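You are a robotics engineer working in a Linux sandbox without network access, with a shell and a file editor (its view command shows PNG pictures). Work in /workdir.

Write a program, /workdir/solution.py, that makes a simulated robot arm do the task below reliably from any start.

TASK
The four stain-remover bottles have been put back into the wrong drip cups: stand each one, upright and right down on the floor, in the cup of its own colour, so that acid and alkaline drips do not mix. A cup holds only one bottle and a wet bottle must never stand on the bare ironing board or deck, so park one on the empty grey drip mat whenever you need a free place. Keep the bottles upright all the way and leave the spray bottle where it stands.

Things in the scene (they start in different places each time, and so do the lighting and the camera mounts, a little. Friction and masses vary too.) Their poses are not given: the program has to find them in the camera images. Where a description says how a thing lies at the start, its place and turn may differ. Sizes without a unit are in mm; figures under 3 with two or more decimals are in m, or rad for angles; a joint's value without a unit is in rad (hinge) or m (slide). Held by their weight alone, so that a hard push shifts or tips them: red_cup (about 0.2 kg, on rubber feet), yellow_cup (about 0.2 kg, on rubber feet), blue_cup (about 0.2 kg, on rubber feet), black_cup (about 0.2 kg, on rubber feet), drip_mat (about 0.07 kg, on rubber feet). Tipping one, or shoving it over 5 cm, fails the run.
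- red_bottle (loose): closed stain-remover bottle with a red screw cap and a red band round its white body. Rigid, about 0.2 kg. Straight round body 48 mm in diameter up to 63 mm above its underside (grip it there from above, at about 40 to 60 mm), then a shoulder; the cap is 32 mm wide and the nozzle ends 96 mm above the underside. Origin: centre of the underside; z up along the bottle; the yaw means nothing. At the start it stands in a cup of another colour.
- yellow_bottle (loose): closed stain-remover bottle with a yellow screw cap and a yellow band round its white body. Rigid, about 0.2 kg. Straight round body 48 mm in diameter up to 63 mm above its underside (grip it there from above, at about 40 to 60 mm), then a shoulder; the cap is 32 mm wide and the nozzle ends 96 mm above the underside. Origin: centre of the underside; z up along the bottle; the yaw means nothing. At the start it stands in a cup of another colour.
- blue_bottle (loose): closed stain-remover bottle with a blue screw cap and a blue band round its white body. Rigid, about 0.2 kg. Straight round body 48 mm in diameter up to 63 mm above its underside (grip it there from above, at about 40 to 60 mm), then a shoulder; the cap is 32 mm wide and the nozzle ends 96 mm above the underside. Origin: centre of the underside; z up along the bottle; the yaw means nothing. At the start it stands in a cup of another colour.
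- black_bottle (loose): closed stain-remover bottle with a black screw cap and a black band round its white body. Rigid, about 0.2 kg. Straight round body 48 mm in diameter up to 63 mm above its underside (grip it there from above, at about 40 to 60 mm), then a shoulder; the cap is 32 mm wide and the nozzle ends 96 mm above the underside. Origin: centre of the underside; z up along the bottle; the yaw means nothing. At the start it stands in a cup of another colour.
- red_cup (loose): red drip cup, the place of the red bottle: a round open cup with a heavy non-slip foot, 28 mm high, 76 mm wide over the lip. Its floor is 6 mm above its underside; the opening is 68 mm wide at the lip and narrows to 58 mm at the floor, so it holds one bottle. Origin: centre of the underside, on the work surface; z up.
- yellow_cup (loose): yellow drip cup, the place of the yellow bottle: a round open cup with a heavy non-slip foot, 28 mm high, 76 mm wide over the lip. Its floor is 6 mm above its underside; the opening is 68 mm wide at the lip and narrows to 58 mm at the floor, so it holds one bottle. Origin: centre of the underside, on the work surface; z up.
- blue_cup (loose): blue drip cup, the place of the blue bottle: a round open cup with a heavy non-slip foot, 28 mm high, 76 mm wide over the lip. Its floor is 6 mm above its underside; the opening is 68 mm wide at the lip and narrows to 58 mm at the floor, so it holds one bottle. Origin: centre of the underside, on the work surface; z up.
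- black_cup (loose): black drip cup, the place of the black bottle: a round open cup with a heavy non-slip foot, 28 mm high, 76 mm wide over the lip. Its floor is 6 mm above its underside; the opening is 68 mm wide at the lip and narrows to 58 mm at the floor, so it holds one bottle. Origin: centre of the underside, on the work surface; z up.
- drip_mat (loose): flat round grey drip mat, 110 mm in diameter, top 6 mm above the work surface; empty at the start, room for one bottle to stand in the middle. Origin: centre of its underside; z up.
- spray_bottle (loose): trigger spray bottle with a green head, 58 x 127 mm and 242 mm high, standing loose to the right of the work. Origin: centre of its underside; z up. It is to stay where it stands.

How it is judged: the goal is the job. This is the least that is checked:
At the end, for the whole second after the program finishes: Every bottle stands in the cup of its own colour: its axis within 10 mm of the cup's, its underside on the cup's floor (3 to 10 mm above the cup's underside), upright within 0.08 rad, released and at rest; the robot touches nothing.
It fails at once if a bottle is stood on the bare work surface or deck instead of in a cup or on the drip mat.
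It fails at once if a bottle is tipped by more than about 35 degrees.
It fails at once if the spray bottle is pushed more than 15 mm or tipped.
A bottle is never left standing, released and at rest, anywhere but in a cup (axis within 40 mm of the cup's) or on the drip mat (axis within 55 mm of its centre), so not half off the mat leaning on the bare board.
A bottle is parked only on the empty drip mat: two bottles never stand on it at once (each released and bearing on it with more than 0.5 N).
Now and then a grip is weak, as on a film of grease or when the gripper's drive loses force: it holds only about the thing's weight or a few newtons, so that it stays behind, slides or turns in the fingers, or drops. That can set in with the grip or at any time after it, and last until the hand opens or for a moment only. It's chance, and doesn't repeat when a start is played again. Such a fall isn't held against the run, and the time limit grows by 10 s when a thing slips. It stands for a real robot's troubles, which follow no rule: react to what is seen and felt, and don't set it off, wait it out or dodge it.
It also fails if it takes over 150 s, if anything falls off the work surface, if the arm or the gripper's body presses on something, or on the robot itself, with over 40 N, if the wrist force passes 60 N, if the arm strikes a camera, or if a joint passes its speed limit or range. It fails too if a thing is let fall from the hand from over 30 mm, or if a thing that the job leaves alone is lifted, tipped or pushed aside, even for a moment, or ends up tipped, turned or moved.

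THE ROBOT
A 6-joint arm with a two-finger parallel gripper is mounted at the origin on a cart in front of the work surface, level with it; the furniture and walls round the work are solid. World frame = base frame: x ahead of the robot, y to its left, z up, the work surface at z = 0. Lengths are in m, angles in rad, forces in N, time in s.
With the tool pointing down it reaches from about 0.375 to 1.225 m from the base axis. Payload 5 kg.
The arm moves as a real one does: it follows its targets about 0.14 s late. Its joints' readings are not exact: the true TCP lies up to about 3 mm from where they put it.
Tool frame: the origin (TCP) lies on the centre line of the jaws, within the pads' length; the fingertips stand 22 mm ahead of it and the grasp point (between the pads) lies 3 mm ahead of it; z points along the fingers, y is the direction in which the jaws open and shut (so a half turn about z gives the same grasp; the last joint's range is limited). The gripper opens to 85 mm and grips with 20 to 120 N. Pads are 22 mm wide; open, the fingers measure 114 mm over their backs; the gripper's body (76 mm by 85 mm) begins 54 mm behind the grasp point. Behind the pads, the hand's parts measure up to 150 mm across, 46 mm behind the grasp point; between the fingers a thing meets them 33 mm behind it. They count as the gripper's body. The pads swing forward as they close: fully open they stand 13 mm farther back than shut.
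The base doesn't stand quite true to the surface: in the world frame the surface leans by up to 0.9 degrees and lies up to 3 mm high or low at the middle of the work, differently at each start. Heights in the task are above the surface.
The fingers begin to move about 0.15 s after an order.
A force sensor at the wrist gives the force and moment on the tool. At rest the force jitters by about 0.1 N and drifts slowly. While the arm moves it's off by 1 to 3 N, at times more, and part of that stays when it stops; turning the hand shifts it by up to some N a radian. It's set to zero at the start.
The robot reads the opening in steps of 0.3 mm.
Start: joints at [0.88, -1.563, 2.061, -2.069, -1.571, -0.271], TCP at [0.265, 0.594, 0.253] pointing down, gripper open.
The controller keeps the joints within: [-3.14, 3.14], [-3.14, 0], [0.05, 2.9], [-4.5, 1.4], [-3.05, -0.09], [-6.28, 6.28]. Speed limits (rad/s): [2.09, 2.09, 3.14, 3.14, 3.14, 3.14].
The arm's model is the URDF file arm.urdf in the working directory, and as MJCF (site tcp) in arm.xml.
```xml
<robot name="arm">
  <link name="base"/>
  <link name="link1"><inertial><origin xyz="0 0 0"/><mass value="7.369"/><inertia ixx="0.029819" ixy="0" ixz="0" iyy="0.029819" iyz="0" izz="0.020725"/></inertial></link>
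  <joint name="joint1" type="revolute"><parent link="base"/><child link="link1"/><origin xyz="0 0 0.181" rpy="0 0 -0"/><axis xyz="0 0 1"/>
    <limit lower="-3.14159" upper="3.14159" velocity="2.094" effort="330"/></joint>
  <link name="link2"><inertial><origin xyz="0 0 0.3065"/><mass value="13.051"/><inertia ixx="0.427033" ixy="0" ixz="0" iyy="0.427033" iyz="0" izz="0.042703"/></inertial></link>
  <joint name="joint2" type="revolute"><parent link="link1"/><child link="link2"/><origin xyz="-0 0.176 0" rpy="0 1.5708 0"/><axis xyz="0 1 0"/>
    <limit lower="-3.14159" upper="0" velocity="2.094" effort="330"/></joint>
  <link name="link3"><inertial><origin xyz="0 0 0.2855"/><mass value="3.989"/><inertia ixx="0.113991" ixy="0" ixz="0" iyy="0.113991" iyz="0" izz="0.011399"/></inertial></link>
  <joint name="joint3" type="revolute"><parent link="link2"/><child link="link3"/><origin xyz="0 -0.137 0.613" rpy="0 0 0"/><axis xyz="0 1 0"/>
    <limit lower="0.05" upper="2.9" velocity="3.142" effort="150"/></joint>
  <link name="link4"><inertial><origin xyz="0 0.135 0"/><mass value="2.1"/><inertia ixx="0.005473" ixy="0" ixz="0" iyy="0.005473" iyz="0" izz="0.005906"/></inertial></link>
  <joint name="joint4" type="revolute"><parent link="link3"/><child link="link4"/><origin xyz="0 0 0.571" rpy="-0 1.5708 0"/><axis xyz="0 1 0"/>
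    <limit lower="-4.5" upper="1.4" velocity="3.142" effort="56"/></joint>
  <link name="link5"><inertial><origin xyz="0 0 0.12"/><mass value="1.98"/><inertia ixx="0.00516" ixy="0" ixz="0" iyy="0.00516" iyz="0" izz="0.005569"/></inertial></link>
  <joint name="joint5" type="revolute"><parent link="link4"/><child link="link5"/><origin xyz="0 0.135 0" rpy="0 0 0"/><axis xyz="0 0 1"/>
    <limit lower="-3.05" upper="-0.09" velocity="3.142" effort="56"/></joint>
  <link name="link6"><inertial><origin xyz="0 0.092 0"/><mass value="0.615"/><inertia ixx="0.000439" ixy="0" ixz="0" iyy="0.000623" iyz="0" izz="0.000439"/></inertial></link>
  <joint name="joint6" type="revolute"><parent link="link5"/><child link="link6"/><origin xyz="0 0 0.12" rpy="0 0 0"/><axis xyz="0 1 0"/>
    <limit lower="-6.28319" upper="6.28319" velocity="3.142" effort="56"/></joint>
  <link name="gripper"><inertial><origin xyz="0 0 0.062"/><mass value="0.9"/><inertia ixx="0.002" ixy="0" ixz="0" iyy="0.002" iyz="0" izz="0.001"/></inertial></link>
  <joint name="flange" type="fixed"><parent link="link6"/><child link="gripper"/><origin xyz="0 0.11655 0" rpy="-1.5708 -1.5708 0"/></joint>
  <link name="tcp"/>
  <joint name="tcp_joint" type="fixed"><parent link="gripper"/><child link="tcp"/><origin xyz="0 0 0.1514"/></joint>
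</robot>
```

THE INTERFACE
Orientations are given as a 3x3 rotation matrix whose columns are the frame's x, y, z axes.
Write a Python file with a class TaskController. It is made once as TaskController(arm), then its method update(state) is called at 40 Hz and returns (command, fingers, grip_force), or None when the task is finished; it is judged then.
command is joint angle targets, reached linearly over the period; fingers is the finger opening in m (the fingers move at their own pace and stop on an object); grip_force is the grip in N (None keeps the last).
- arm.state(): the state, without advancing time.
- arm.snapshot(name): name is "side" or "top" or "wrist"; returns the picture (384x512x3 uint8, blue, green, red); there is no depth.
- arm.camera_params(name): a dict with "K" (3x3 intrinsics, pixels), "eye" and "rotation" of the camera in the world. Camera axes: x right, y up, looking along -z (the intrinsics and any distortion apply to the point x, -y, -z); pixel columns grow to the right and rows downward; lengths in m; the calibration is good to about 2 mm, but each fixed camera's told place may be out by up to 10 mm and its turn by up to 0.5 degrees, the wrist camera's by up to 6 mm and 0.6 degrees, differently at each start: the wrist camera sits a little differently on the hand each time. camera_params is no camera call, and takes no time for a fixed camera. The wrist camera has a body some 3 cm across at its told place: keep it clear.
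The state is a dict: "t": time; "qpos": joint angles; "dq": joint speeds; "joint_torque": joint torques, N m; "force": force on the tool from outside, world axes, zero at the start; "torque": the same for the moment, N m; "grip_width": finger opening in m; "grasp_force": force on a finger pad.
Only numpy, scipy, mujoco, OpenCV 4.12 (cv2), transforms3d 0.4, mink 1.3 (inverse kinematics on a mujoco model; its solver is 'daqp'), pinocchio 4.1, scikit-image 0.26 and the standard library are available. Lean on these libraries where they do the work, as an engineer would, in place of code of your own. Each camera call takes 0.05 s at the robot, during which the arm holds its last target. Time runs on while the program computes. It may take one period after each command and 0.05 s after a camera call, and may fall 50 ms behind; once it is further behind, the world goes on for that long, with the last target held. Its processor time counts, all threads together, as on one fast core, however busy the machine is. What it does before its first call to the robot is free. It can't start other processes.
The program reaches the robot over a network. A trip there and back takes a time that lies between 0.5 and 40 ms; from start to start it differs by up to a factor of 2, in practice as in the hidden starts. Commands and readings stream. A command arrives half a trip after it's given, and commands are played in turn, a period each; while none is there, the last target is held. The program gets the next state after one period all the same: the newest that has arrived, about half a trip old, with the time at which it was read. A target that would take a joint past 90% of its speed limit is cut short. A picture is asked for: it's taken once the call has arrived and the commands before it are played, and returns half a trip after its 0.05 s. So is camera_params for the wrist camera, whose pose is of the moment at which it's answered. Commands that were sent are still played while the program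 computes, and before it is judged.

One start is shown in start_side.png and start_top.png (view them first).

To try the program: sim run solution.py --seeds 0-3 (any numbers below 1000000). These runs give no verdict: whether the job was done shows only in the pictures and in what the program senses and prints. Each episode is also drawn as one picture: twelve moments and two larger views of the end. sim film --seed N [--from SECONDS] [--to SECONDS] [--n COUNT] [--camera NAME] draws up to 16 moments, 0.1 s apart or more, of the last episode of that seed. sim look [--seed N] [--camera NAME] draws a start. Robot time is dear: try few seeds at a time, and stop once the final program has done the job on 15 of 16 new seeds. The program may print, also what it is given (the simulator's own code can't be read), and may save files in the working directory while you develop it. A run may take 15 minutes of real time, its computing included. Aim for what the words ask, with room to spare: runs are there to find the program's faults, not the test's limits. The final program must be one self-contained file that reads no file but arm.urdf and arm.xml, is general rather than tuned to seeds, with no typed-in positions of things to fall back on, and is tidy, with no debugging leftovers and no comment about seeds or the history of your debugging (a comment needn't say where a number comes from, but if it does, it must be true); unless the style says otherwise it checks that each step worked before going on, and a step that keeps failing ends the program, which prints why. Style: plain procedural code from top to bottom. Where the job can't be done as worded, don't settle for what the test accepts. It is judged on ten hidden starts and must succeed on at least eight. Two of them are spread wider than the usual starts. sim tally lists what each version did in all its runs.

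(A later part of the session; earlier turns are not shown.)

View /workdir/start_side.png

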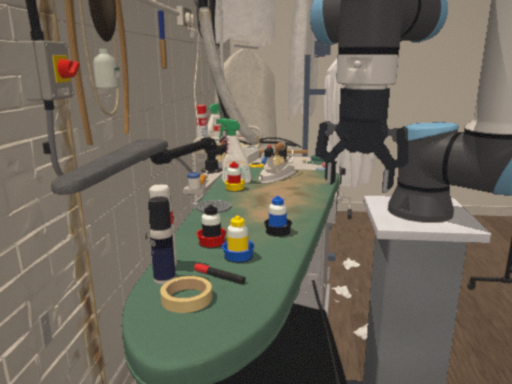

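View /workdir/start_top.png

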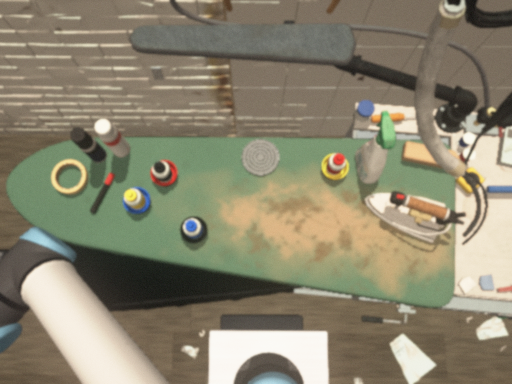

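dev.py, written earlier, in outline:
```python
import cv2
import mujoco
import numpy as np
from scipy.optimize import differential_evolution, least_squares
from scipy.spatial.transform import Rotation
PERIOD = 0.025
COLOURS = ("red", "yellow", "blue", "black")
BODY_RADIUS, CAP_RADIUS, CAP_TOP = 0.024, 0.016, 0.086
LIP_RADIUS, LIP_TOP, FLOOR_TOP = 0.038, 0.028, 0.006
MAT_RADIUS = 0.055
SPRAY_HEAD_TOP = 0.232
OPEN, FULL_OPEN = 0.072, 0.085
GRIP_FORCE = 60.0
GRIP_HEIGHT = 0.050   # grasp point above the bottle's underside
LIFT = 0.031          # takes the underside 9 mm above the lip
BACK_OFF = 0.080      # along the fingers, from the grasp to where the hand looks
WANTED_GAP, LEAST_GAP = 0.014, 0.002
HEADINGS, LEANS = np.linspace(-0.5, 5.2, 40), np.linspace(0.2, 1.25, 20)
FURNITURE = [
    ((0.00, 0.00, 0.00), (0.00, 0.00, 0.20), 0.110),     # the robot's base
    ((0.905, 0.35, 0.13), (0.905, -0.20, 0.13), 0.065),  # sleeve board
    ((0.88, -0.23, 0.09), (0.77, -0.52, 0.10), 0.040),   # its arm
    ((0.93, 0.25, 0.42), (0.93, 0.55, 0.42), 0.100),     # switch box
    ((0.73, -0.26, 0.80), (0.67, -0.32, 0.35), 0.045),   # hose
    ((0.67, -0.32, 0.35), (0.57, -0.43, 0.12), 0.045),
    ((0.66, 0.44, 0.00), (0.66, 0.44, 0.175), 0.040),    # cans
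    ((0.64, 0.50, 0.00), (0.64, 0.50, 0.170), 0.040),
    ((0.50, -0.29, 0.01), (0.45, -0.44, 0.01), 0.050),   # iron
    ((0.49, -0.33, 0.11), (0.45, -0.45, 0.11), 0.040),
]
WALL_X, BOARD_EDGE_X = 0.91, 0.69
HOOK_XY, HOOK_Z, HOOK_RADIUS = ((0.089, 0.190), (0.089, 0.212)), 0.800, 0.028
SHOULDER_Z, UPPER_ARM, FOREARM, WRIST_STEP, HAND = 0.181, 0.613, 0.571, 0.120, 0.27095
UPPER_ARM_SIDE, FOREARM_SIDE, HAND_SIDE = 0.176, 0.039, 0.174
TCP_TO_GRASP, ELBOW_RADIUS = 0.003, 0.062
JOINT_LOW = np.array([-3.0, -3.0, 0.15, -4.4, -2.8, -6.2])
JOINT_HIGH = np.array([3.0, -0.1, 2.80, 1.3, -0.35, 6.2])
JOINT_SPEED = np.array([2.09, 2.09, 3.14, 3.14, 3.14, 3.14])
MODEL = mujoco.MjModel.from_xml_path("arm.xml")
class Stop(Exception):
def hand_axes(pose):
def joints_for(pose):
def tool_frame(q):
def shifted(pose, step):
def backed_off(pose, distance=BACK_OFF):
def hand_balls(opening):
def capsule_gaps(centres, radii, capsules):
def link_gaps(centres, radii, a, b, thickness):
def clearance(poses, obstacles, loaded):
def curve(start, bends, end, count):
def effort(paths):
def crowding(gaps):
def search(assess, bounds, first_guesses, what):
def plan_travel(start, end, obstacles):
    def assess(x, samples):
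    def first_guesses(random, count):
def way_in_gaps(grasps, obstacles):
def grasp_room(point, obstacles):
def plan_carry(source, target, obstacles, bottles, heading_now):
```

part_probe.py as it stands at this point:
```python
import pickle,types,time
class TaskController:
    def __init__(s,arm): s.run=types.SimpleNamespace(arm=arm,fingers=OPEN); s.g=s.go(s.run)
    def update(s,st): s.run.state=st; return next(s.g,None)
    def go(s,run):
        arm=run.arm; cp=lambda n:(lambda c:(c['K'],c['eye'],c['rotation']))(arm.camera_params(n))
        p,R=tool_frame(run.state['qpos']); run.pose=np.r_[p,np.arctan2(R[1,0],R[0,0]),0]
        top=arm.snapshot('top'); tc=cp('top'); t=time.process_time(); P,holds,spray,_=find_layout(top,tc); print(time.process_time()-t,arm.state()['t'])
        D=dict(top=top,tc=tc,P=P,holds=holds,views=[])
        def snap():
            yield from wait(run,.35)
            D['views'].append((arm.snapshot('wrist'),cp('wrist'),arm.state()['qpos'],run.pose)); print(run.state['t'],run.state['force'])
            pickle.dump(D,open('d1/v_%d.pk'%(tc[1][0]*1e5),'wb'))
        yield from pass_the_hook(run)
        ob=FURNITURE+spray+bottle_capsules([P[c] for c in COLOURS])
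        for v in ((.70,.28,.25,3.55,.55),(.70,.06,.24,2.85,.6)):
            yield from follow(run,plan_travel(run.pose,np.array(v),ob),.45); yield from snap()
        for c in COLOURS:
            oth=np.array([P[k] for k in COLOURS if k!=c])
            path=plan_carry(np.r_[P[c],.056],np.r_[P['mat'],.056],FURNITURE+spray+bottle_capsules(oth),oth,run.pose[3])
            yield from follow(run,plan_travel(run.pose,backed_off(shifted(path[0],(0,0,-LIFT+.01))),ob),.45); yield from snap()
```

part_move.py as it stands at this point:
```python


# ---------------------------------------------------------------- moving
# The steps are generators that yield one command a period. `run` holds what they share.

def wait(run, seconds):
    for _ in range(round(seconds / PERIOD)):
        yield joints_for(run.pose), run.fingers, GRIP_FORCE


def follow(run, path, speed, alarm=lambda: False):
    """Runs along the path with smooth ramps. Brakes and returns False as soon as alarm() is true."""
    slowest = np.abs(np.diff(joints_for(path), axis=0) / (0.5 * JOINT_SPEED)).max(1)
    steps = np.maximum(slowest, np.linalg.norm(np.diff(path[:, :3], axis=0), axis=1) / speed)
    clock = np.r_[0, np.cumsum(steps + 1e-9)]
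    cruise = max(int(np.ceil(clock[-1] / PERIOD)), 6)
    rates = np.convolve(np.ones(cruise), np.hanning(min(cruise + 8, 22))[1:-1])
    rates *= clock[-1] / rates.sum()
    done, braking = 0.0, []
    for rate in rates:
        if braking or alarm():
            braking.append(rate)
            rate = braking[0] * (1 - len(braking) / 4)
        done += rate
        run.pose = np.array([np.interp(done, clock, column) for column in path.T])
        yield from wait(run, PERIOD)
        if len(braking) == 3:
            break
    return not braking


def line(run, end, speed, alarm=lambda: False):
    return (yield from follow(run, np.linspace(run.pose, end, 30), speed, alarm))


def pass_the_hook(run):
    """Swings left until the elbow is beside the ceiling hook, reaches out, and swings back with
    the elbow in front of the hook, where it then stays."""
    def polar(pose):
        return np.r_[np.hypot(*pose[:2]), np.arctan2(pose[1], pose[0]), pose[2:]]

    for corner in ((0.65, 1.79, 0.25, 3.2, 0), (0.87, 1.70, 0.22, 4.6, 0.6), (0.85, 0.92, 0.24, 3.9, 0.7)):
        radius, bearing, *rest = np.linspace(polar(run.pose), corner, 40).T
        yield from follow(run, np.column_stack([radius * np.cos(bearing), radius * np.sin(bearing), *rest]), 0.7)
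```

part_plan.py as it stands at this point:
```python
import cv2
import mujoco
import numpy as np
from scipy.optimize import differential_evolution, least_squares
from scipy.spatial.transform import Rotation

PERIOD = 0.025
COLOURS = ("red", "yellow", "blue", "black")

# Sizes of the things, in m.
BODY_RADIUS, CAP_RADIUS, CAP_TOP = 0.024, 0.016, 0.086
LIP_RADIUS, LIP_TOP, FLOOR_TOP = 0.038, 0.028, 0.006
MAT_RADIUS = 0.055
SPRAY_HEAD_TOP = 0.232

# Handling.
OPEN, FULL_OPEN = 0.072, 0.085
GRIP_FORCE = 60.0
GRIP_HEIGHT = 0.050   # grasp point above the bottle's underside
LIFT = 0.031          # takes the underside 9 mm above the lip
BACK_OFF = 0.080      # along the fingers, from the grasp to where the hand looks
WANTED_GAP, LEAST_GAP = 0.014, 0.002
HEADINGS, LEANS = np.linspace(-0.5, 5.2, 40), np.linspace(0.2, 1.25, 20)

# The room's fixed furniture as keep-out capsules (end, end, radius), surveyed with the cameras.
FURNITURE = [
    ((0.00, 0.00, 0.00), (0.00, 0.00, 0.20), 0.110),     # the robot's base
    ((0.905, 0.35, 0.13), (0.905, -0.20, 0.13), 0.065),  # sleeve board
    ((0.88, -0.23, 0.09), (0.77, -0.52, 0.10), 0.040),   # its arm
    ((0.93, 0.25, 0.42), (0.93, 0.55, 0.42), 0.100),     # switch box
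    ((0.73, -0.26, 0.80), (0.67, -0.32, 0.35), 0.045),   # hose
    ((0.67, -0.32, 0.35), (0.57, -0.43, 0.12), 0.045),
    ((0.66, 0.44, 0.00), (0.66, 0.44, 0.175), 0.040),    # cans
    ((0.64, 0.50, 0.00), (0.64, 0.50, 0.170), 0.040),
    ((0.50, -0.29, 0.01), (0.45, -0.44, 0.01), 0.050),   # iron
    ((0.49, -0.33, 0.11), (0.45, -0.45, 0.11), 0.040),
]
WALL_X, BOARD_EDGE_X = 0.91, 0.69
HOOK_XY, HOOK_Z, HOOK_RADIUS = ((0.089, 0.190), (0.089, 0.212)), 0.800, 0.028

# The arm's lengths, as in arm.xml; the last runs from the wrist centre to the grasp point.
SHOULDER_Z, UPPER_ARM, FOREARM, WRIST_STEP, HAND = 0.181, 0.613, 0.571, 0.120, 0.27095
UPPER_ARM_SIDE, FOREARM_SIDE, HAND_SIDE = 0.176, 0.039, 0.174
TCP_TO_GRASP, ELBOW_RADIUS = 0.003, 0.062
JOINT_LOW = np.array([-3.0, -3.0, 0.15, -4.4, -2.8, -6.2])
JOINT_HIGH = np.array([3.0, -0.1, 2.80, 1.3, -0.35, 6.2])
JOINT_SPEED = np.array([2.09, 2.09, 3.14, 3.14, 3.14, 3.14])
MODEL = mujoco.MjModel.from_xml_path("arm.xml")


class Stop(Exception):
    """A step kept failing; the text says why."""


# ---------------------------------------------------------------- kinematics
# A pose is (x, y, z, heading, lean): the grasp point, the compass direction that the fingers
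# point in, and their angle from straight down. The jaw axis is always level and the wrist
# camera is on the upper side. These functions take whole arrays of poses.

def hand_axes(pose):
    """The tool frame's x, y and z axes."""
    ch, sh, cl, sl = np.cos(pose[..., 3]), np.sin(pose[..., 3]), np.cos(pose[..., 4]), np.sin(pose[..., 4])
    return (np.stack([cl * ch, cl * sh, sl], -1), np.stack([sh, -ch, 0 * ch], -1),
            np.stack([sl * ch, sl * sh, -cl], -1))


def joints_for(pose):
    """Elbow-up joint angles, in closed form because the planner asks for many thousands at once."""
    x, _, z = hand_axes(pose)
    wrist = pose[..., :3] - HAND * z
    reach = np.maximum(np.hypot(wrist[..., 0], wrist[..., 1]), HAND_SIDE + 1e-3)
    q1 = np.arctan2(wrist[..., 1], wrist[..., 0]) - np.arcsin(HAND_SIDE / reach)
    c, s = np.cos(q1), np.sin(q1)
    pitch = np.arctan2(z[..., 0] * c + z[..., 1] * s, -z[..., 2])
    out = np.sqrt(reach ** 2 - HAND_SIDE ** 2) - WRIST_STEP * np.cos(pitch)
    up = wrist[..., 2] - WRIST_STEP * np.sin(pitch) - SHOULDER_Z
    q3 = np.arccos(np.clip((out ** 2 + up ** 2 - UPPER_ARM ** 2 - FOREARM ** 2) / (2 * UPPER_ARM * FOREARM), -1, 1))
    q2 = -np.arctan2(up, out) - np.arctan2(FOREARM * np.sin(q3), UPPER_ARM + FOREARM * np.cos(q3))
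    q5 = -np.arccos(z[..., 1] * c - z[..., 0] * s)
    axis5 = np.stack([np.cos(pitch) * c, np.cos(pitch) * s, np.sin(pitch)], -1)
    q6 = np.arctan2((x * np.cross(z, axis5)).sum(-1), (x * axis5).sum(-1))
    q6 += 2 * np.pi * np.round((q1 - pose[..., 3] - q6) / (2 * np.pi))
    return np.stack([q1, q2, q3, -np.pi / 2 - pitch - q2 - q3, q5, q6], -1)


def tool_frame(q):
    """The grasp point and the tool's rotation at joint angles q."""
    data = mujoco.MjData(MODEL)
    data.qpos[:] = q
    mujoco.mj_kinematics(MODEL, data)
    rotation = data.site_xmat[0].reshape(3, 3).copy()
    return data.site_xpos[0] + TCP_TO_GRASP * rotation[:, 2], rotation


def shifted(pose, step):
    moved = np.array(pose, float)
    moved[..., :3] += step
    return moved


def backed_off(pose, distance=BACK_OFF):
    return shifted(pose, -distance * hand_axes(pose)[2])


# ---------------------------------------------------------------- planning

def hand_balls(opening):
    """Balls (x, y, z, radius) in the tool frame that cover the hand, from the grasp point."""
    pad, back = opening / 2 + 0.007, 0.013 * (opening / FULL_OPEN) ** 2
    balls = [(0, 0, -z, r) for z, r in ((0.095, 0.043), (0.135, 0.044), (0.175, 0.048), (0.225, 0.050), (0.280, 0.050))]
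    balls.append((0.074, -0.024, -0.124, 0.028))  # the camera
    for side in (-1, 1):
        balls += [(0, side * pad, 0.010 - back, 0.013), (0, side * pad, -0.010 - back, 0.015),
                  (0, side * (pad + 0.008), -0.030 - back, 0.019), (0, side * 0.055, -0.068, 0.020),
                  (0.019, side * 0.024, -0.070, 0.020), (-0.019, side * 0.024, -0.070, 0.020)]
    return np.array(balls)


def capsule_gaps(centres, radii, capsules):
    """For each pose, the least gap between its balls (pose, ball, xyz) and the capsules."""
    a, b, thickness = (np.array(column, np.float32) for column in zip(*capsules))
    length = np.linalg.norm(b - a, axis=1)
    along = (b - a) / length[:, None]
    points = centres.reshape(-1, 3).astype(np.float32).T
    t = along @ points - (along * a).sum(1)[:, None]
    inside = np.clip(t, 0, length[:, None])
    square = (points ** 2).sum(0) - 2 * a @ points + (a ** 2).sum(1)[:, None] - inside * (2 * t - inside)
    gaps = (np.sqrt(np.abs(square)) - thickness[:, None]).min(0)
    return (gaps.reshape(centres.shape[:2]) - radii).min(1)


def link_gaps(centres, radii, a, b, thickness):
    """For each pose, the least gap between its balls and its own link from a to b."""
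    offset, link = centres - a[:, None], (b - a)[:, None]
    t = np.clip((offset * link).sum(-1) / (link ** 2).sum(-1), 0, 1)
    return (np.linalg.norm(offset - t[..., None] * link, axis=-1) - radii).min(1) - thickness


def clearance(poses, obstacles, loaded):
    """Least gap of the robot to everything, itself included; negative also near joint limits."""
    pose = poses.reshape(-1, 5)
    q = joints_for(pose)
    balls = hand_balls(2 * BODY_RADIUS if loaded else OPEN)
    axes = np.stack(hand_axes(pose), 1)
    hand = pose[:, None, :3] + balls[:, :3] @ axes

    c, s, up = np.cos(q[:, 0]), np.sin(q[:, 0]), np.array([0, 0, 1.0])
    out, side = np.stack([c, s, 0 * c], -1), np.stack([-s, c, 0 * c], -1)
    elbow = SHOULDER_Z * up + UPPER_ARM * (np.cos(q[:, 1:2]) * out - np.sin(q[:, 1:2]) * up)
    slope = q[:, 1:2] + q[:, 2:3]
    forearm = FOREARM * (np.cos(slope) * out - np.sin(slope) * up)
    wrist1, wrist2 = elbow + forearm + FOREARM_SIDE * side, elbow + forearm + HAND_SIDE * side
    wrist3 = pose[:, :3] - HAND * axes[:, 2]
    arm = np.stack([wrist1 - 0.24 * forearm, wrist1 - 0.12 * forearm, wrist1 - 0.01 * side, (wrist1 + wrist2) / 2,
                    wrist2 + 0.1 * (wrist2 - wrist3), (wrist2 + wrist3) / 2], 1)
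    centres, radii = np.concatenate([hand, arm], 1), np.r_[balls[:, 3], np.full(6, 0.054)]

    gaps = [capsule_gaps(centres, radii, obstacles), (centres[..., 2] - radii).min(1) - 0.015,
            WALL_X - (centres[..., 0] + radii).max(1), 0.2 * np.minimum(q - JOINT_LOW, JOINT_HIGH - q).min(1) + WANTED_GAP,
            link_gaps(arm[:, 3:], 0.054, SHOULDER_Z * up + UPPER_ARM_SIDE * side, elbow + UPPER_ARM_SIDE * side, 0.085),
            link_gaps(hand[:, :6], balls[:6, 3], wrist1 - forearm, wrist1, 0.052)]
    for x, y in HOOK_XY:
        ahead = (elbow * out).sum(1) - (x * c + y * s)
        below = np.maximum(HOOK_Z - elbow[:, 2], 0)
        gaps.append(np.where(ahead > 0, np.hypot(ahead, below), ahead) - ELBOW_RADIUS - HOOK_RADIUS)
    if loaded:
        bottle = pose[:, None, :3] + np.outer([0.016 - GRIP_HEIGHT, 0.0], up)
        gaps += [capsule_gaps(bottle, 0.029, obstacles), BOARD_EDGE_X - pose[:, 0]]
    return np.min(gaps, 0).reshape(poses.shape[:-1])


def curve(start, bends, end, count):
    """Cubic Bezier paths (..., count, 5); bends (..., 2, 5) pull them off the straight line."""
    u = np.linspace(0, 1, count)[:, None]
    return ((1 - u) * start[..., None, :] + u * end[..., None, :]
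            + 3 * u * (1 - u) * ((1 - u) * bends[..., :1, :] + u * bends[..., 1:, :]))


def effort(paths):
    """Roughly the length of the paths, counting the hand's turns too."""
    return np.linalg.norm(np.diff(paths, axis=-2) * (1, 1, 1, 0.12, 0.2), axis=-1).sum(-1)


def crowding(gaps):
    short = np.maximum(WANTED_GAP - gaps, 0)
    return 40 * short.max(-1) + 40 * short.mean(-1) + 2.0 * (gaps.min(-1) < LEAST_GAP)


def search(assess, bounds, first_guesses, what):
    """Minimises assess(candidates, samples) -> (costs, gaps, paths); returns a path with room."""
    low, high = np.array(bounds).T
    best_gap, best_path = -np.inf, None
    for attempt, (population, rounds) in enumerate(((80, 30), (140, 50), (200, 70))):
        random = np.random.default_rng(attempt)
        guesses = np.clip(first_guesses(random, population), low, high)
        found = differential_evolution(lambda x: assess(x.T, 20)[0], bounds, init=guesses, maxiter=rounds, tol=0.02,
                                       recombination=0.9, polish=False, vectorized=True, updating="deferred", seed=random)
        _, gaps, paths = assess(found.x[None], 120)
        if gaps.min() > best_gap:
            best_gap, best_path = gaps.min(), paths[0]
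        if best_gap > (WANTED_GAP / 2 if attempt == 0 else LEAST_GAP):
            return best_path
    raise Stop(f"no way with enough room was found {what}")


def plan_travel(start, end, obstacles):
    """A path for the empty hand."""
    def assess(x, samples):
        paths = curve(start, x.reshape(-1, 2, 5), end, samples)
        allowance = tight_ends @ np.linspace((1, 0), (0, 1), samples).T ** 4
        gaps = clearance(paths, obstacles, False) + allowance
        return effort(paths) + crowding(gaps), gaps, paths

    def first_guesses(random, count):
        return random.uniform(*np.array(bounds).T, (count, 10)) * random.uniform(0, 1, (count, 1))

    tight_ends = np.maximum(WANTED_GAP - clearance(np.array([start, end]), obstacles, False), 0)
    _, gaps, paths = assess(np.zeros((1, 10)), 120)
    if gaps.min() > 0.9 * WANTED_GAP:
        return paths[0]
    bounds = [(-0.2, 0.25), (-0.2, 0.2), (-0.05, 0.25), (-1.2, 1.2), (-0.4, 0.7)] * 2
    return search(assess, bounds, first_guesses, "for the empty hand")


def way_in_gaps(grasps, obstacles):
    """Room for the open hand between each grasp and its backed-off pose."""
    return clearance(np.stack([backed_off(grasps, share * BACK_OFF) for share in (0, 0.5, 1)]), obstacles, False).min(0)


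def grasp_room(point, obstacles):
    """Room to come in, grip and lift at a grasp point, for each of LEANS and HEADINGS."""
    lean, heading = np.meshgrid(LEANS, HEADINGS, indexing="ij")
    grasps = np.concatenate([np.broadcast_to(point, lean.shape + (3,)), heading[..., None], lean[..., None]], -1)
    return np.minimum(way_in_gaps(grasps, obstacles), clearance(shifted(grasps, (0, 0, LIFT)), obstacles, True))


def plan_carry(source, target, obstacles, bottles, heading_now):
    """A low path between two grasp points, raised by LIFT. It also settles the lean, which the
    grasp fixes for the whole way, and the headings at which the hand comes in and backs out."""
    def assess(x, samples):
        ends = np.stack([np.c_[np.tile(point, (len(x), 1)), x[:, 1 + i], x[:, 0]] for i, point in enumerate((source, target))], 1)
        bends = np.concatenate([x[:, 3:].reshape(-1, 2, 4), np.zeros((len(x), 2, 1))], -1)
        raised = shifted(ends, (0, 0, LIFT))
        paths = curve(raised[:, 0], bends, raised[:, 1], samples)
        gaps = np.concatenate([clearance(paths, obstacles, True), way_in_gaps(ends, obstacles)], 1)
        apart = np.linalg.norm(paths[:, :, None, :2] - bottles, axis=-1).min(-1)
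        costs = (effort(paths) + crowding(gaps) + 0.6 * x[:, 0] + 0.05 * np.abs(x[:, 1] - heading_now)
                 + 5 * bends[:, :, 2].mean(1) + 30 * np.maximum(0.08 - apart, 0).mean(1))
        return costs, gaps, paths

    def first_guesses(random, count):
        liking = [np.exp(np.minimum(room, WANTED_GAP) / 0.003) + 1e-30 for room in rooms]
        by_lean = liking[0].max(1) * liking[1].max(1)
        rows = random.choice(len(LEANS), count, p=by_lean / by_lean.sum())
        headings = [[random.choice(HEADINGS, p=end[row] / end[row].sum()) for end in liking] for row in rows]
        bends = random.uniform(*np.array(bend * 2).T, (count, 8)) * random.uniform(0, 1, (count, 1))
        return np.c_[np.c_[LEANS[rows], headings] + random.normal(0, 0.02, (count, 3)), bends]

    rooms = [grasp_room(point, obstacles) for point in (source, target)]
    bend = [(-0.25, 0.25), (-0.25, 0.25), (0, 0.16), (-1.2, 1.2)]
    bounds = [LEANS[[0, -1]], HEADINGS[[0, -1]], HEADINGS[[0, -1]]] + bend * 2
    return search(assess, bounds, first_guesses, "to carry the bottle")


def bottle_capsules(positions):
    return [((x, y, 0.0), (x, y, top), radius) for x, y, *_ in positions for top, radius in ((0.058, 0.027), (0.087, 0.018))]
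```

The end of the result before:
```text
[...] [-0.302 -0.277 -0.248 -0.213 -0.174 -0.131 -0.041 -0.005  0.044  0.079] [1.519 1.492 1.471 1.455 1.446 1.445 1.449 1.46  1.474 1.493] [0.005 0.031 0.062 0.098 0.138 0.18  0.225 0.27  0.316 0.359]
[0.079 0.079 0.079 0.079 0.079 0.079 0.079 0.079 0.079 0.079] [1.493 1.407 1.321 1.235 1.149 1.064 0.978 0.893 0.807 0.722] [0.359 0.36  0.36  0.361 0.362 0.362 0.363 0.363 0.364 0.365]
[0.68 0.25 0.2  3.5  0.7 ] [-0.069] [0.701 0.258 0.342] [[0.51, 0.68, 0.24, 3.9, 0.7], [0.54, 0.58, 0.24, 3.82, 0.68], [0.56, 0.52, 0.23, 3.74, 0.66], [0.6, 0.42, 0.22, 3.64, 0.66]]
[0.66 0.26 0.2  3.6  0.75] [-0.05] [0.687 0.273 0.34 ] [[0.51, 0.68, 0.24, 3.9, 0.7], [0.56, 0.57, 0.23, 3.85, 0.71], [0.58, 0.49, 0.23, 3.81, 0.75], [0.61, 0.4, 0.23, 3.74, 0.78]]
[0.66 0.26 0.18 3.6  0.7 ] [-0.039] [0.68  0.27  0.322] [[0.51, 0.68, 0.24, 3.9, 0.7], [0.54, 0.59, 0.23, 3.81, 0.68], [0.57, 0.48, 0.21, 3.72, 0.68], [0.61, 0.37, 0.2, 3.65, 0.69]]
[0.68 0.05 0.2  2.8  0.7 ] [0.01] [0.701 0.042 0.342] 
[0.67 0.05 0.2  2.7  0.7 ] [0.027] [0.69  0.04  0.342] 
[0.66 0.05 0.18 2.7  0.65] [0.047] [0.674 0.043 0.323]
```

```bash
cd /workdir; sed -i 's/((0.65, 1.79, 0.25, 3.2, 0), (0.87, 1.70, 0.22, 4.6, 0.6), (0.85, 0.92, 0.24, 3.9, 0.7))/((0.65, 1.82, 0.25, 3.2, 0), (0.86, 1.76, 0.22, 4.6, 0.6), (0.85, 0.92, 0.24, 3.9, 0.7))/' part_move.py
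cat >> part_move.py <<'E'


def roll(run, start, end):
    """Turns the last joint alone, measured from the present pose, and waits for the arm."""
    shares = (1 - np.cos(np.linspace(0, np.pi, round(abs(end - start) / 1.3 / PERIOD)))) / 2
    for share in np.r_[shares, np.ones(round(SETTLE / PERIOD))]:
        yield joints_for(run.pose) + (0, 0, 0, 0, 0, start + share * (end - start)), run.fingers, GRIP_FORCE
E
sed -i 's/^PERIOD = 0.025/PERIOD, SETTLE = 0.025, 0.35/' part_plan.py
python - <<'E'
s=open('part_probe.py').read()
s=s.replace("def snap():\n            yield from wait(run,.35)","def snap(w=.35):\n            yield from wait(run,w)")
s=s.replace("((.70,.28,.25,3.55,.55),(.70,.06,.24,2.85,.6))","((.62,.27,.18,3.0,.8),(.66,.06,.18,2.95,.65))")
s=s.replace("        for c in COLOURS:","        yield from roll(run,0,-1.1); yield from snap(0); yield from roll(run,-1.1,1.1); yield from snap(0); yield from roll(run,1.1,0)\n        for c in COLOURS:")
open('part_probe.py','w').write(s)
E
cat part_plan.py part_see.py part_move.py > dev.py; cat dev.py part_probe.py > probe.py
python - <<'E'
from dev import *
print(clearance(np.array(((.62,.27,.18,3.0,.8),(.66,.06,.18,2.95,.65))),FURNITURE,False))
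E
sim run probe.py --seeds 20; ls d1
```

```text
[-0.02982477  0.03364841]
seed 20: ran (22.71 s, 2.61 s of it while the program computed)
  peaks (forces smoothed over 0.04 s; joint_speed as a share of its limit): {'wrist_N': 3.57, 'joint_speed': 0.65}
  printed:
    0.70564071 0.7583
    6.9417 [-0.19392222 -0.94940276  0.35577677]
    8.5 [-0.2486087  -0.87916414  0.29493351]
    9.8333 [ 0.22806343 -1.11641487  0.04455348]
    12.025 [-0.28904811 -0.20209698  0.39984138]
    14.875 [-0.26156205 -0.87690912  0.37160531]
    17.275 [-0.09150504 -0.02540839  0.3889904 ]
    19.65 [-0.25720716 -0.83944569  0.36085265]
    21.25 [-0.10331058 -0.70135046  0.02184579]
seed 20 drawn, picture: /workdir/pics/film_8_20.png
1 run
b.pk
c_23075.pk
c_23243.pk
c_26085.pk
e.pk
layouts.pk
o1.txt
o16.txt
o31.txt
o46.txt
v_24302.pk
```

```bash
cd /workdir; python -c "
import pickle,cv2,numpy as np
D=pickle.load(open('d1/v_24302.pk','rb'));im=[x[0] for x in D['views']]+[D['top']]
for v in D['views']: print(v[3].round(2))
cv2.imwrite('m.png',np.vstack([np.hstack(im[i:i+3]) for i in range(0,9,3)]))
from dev import *
for f in FURNITURE: print(f,clearance(np.array([(.62,.27,.18,3.0,.8)]),[f],False))"
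```

View /workdir/m.png

```text
[0.62 0.27 0.18 3.   0.8 ]
[0.66 0.06 0.18 2.95 0.65]
[0.66 0.06 0.18 2.95 0.65]
[0.66 0.06 0.18 2.95 0.65]
[0.62 0.22 0.12 2.88 0.86]
[ 0.56 -0.11  0.13  0.86  0.71]
[0.53 0.03 0.12 2.68 0.78]
[0.65 0.08 0.12 2.57 0.79]
((0.0, 0.0, 0.0), (0.0, 0.0, 0.2), 0.11) [0.0411504]
((0.905, 0.35, 0.13), (0.905, -0.2, 0.13), 0.065) [0.0411504]
((0.88, -0.23, 0.09), (0.77, -0.52, 0.1), 0.04) [0.0411504]
((0.93, 0.25, 0.42), (0.93, 0.55, 0.42), 0.1) [-0.02982477]
((0.73, -0.26, 0.8), (0.67, -0.32, 0.35), 0.045) [0.0411504]
((0.67, -0.32, 0.35), (0.57, -0.43, 0.12), 0.045) [0.0411504]
((0.66, 0.44, 0.0), (0.66, 0.44, 0.175), 0.04) [0.0411504]
((0.64, 0.5, 0.0), (0.64, 0.5, 0.17), 0.04) [0.0411504]
((0.5, -0.29, 0.01), (0.45, -0.44, 0.01), 0.05) [0.0411504]
((0.49, -0.33, 0.11), (0.45, -0.45, 0.11), 0.04) [0.0411504]
```

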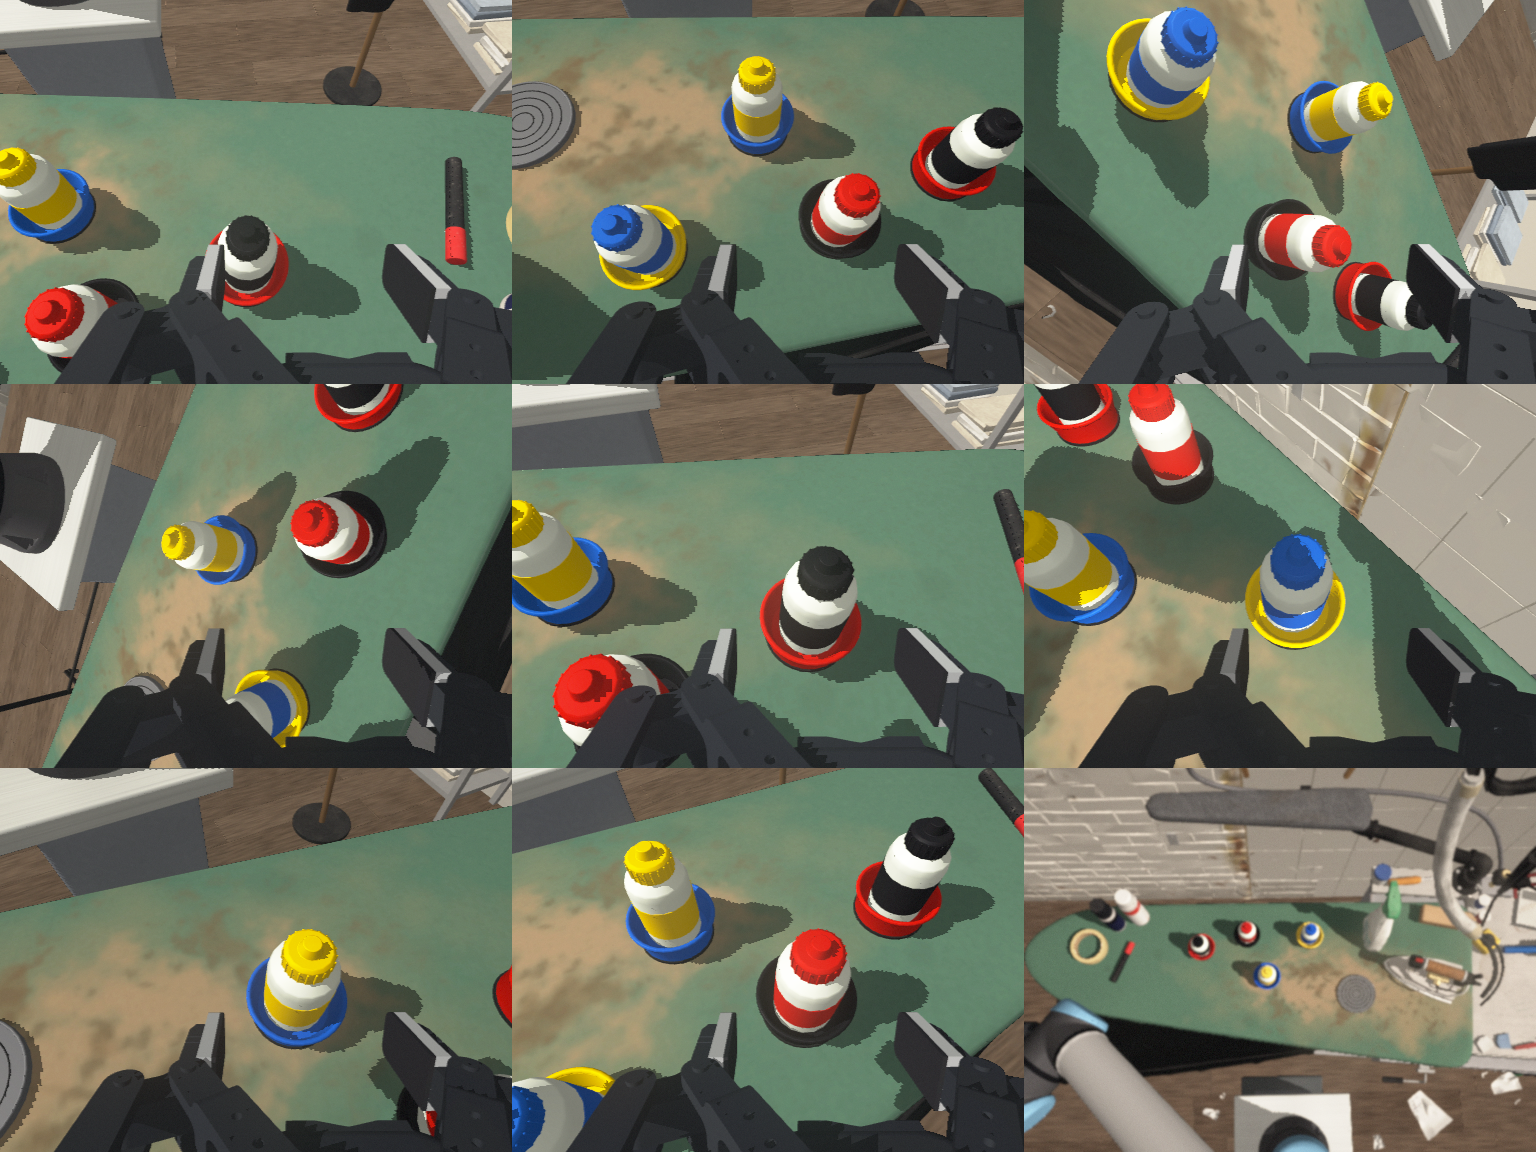

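```bash
cd /workdir; cat > part_wrist.py <<'E'


def outline(camera, origin, shape):
    """Evenly spaced pixels on the silhouette of a stack of circles, with outward normals."""
    rim = project(camera, np.concatenate([origin + ring(radius, 48) + (0, 0, z) for radius, z in shape]))
    hull = cv2.convexHull(rim.astype(np.float32))[:, 0].astype(float)
    hull = np.r_[hull, hull[:1]]
    length = np.r_[0, np.cumsum(np.linalg.norm(np.diff(hull, axis=0), axis=1))]
    spots = np.linspace(0, length[-1], 72, endpoint=False)
    points = np.stack([np.interp(spots, length, column) for column in hull.T], -1)
    normals = (np.roll(points, -1, 0) - np.roll(points, 1, 0))[:, ::-1] * (1, -1)
    return points, normals / np.linalg.norm(normals, axis=1, keepdims=True)


def find_edges(shade, points, normals):
    """How far along each normal the shade falls off, and where it clearly does."""
    steps = np.arange(-5, 5.01, 0.5)
    profile = sample(shade, points[:, None] + normals[:, None] * steps[:, None])
    fall = np.nan_to_num(profile[:, :-2] - profile[:, 2:])
    near_peak = np.abs(steps[1:-1] - steps[1:-1][fall.argmax(1)][:, None]) <= 1
    weight = np.maximum(fall, 0) * near_peak + 1e-9
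    return (weight * steps[1:-1]).sum(1) / weight.sum(1), (weight.sum(1) > 0.5) & ~np.isnan(profile).any(1)


def locate(shade, camera, guess, shape, reach):
    """Fits a shape's silhouette within `reach` of the guess, at the guess's height.
    Returns its origin, or None if too little of it is seen."""
    pixel = project(camera, guess)
    if (guess - camera[1]) @ camera[2][:, 2] > -0.05 or np.any(np.abs(pixel - (256, 192)) > (280, 215)):
        return None
    span = reach * camera[0][0, 0] / np.linalg.norm(guess - camera[1])
    shifts = np.stack(np.meshgrid(*[np.arange(-span, span + 1, 2.0)] * 2), -1).reshape(-1, 1, 2)
    points, normals = outline(camera, guess, shape)
    contrast = sample(shade, shifts + points - 2.5 * normals) - sample(shade, shifts + points + 2.5 * normals)
    pixel = pixel + shifts[np.clip(np.nan_to_num(contrast), -0.6, 0.6).sum(1).argmax(), 0]
    for _ in range(3):
        points, normals = outline(camera, back_project(camera, pixel, guess[2]), shape)
        offsets, clear = find_edges(shade, points, normals)
        if clear.sum() < 20:
            return None
        fit = least_squares(lambda shift: normals[clear] @ shift - offsets[clear], (0, 0), loss="cauchy", f_scale=0.7)
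        pixel = pixel + fit.x
    agreeing = normals[clear][np.abs(fit.fun) < 1.3]
    if len(agreeing) < 26 or np.linalg.eigvalsh(agreeing.T @ agreeing)[0] < 7:
        return None
    return back_project(camera, pixel, guess[2])


def corrected(camera, error):
    """The camera moved by error[:3] and turned by error[3:], both in its own frame."""
    K, eye, rotation = camera
    return K, eye + rotation @ error[:3], rotation @ cv2.Rodrigues(error[3:6])[0]


def hand_mask(camera, q, opening):
    """The pixels that the fingers and the palm may cover."""
    point, rotation = tool_frame(q)
    mask = np.zeros((384, 512), np.uint8)
    for *centre, radius in hand_balls(opening)[6:]:
        centre = point + rotation @ centre
        size = camera[0][0, 0] * radius / np.linalg.norm(centre - camera[1])
        cv2.circle(mask, tuple(project(camera, centre).astype(int).tolist()), int(size), 1, -1)
    return mask > 0
E
cat part_plan.py part_see.py part_wrist.py part_move.py > dev.py
cat > tw.py <<'E'
from dev import *
import pickle,sys
np.set_printoptions(precision=4,suppress=True,linewidth=200)
D=pickle.load(open('d1/v_24302.pk','rb')); V=D['views']
for im,c,q,_ in V:
    p,R=tool_frame(q); print(R.T@(c[1]-p))
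names=list(COLOURS)
def shapes(d): return {'cup':[(d[0],.028),(d[0],.028-d[1]),(d[2],d[3]),(d[2],0)],'cap':[(d[4],d[5]),(d[4],d[6]),(d[7],.096)]}
x=np.r_[np.zeros(9),.038,.003,.034,.005,.016,.072,.086,.006,np.ravel([D['P'][c] for c in names]*2)]
x0=x.copy()
def org(x,k):
    xy=x[17+2*k:19+2*k]; return np.r_[xy,x[6]+(xy-(.52,.1))@x[7:9]+(.006 if k>=4 else 0)]
SH=[]
for im,c,q,_ in V:
    s=shades(im); m=hand_mask(c,q,OPEN)
    for v in s.values(): v[m]=np.nan
    SH.append(s)
key=lambda k:(names[k],'cup') if k<4 else (D['holds'][names[k-4]],'cap')
for it in range(5):
    obs=[];out=[]
    for i,(im,c,q,_) in enumerate(V):
        cc=corrected(c,x[:6]); o=im.copy(); o[hand_mask(c,q,OPEN)]//=2; o=cv2.resize(o,None,fx=2,fy=2)
        for k in range(8):
            col,kind=key(k); sh=shapes(x[9:17])[kind]; f=locate(SH[i][col],cc,org(x,k),sh,.025 if it==0 else .006)
            if f is None: continue
            p,n=outline(cc,f,sh); off,cl=find_edges(SH[i][col],p,n); e=(p+n*off[:,None])[cl]; obs.append((i,k,e,n[cl]))
            if it==4: print(i,key(k),(f-org(x,k))[:2]*1e3,cl.sum(),(np.abs(off[cl])<1.3).sum(),np.median(off[cl]).round(2))
            for a in outline(cc,org(x,k),sh)[0]: cv2.circle(o,tuple((a*2+.5).astype(int).tolist()),1,(255,0,255),-1)
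        out.append(o)
    def res(x):
        r=[]
        for i,k,e,n in obs:
            rim=project(corrected(V[i][1],x[:6]),np.concatenate([org(x,k)+ring(a,48)+(0,0,z) for a,z in shapes(x[9:17])[key(k)[1]]]))
            r.append((rim@n.T).max(0)-(e*n).sum(1))
        return np.concatenate(r+[(x-x0)[:17]/np.r_[[.006]*3,[.01]*3,.003,.01,.01,[.003]*8]])
    x=least_squares(res,x,loss='soft_l1',x_scale=.001).x; print(x[:17],np.median(np.abs(res(x))))
print(x[17:]-x0[17:])
cv2.imwrite('m.png',np.vstack([np.hstack([out[1],out[3]]),np.hstack([out[5],out[7]])]))
E
python tw.py
```

View /workdir/m.png

```text
[ 0.0737 -0.0237 -0.1233]
[ 0.0737 -0.0237 -0.1233]
[ 0.0737 -0.0237 -0.1233]
[ 0.0737 -0.0237 -0.1233]
[ 0.0737 -0.0237 -0.1233]
[ 0.0737 -0.0237 -0.1233]
[ 0.0737 -0.0237 -0.1233]
[ 0.0737 -0.0237 -0.1233]
[-0.0012  0.0003 -0.0013  0.0044 -0.0036  0.0079  0.0035  0.0123 -0.0064  0.0379  0.0007  0.0326  0.005   0.016   0.0747  0.0854  0.0042] 0.3712039616719949
[-0.0011  0.0004 -0.0012  0.0042 -0.0034  0.0077  0.0035  0.0117 -0.0061  0.0379  0.0021  0.0326  0.005   0.016   0.0747  0.0856  0.0041] 0.3678812696030729
[-0.0011  0.0004 -0.0012  0.0042 -0.0034  0.0077  0.0035  0.0116 -0.006   0.0379  0.0021  0.0326  0.005   0.016   0.0747  0.0856  0.0041] 0.3697906064534493
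[-0.0011  0.0004 -0.0012  0.0042 -0.0034  0.0077  0.0035  0.0116 -0.006   0.0379  0.0021  0.0326  0.005   0.016   0.0747  0.0856  0.0041] 0.3685505622315901
0 ('blue', 'cup') [-0.1198 -0.1073] 53 53 -0.09
0 ('black', 'cap') [ 0.1606 -0.1519] 63 62 -0.48
0 ('yellow', 'cap') [0.0897 0.4813] 47 47 0.27
0 ('red', 'cap') [-0.0515 -0.04  ] 72 72 -0.13
1 ('red', 'cup') [-0.2053 -0.0813] 55 55 -0.11
1 ('yellow', 'cup') [-0.2547  0.1981] 45 45 0.24
1 ('blue', 'cup') [-0.0449 -0.0529] 54 54 -0.1
1 ('black', 'cup') [ 0.0078 -0.171 ] 55 55 -0.04
1 ('black', 'cap') [-0.1631  0.2485] 61 61 -0.07
1 ('blue', 'cap') [-0.3488 -0.0392] 72 72 -0.09
1 ('yellow', 'cap') [-0.1821 -0.0432] 72 72 0.16
1 ('red', 'cap') [-0.0827  0.0773] 72 72 -0.3
2 ('red', 'cup') [0.039  0.8305] 47 47 -0.17
2 ('yellow', 'cup') [0.1802 0.207 ] 53 53 0.12
2 ('blue', 'cup') [0.124  0.3329] 54 54 -0.13
2 ('black', 'cup') [ 0.5063 -0.4751] 42 42 0.03
2 ('black', 'cap') [-0.1706  0.5628] 39 39 -0.05
2 ('blue', 'cap') [-0.0207  0.1592] 72 72 -0.17
2 ('yellow', 'cap') [ 0.3901 -0.0917] 72 71 0.28
2 ('red', 'cap') [ 0.0659 -0.0598] 72 72 -0.02
3 ('red', 'cup') [-0.4579  0.2208] 34 34 -0.0
3 ('blue', 'cup') [-0.6848  0.1824] 54 54 -0.04
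3 ('black', 'cup') [-0.2329  0.781 ] 55 53 -0.05
3 ('yellow', 'cap') [-0.7746  0.0545] 72 72 0.41
3 ('red', 'cap') [-0.1641  0.2749] 72 72 -0.15
4 ('red', 'cup') [ 0.1451 -0.5436] 52 52 -0.05
4 ('blue', 'cup') [-0.4108 -0.4164] 45 45 -0.13
4 ('black', 'cap') [-0.0473 -0.1284] 72 70 -0.39
4 ('yellow', 'cap') [0.2817 0.4182] 36 36 0.17
4 ('red', 'cap') [ 0.0685 -0.1239] 55 52 0.16
5 ('red', 'cup') [0.1677 1.0941] 49 47 -0.07
5 ('yellow', 'cup') [-0.049  -0.5077] 53 53 0.42
5 ('blue', 'cup') [ 0.0686 -0.0897] 51 51 -0.02
5 ('black', 'cup') [-1.0311 -1.5626] 37 33 -0.1
5 ('blue', 'cap') [ 0.3737 -0.1858] 72 72 0.12
5 ('yellow', 'cap') [ 0.236  -0.4789] 37 37 0.2
5 ('red', 'cap') [-0.0774 -0.0898] 50 50 0.25
6 ('blue', 'cup') [ 0.4121 -0.0516] 53 53 0.02
6 ('yellow', 'cap') [0.0096 0.0063] 72 72 0.06
7 ('red', 'cup') [0.1182 0.1134] 54 54 -0.11
7 ('blue', 'cup') [-0.124  -0.0773] 53 53 -0.15
7 ('black', 'cup') [ 0.4962 -0.5815] 52 49 0.0
7 ('black', 'cap') [ 0.2489 -0.0624] 72 72 -0.05
7 ('yellow', 'cap') [-0.0157 -0.178 ] 72 71 0.41
7 ('red', 'cap') [ 0.1787 -0.0669] 72 72 -0.02
[-0.0011  0.0004 -0.0012  0.0041 -0.0035  0.0077  0.0035  0.0116 -0.006   0.0379  0.0022  0.0326  0.005   0.016   0.0747  0.0856  0.0041] 0.36823469037722134
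[ 0.0014  0.0123 -0.0005  0.0134  0.0024  0.0105  0.0021  0.0092  0.0017  0.0132 -0.0012  0.0154  0.001   0.011   0.0018  0.0088]
```

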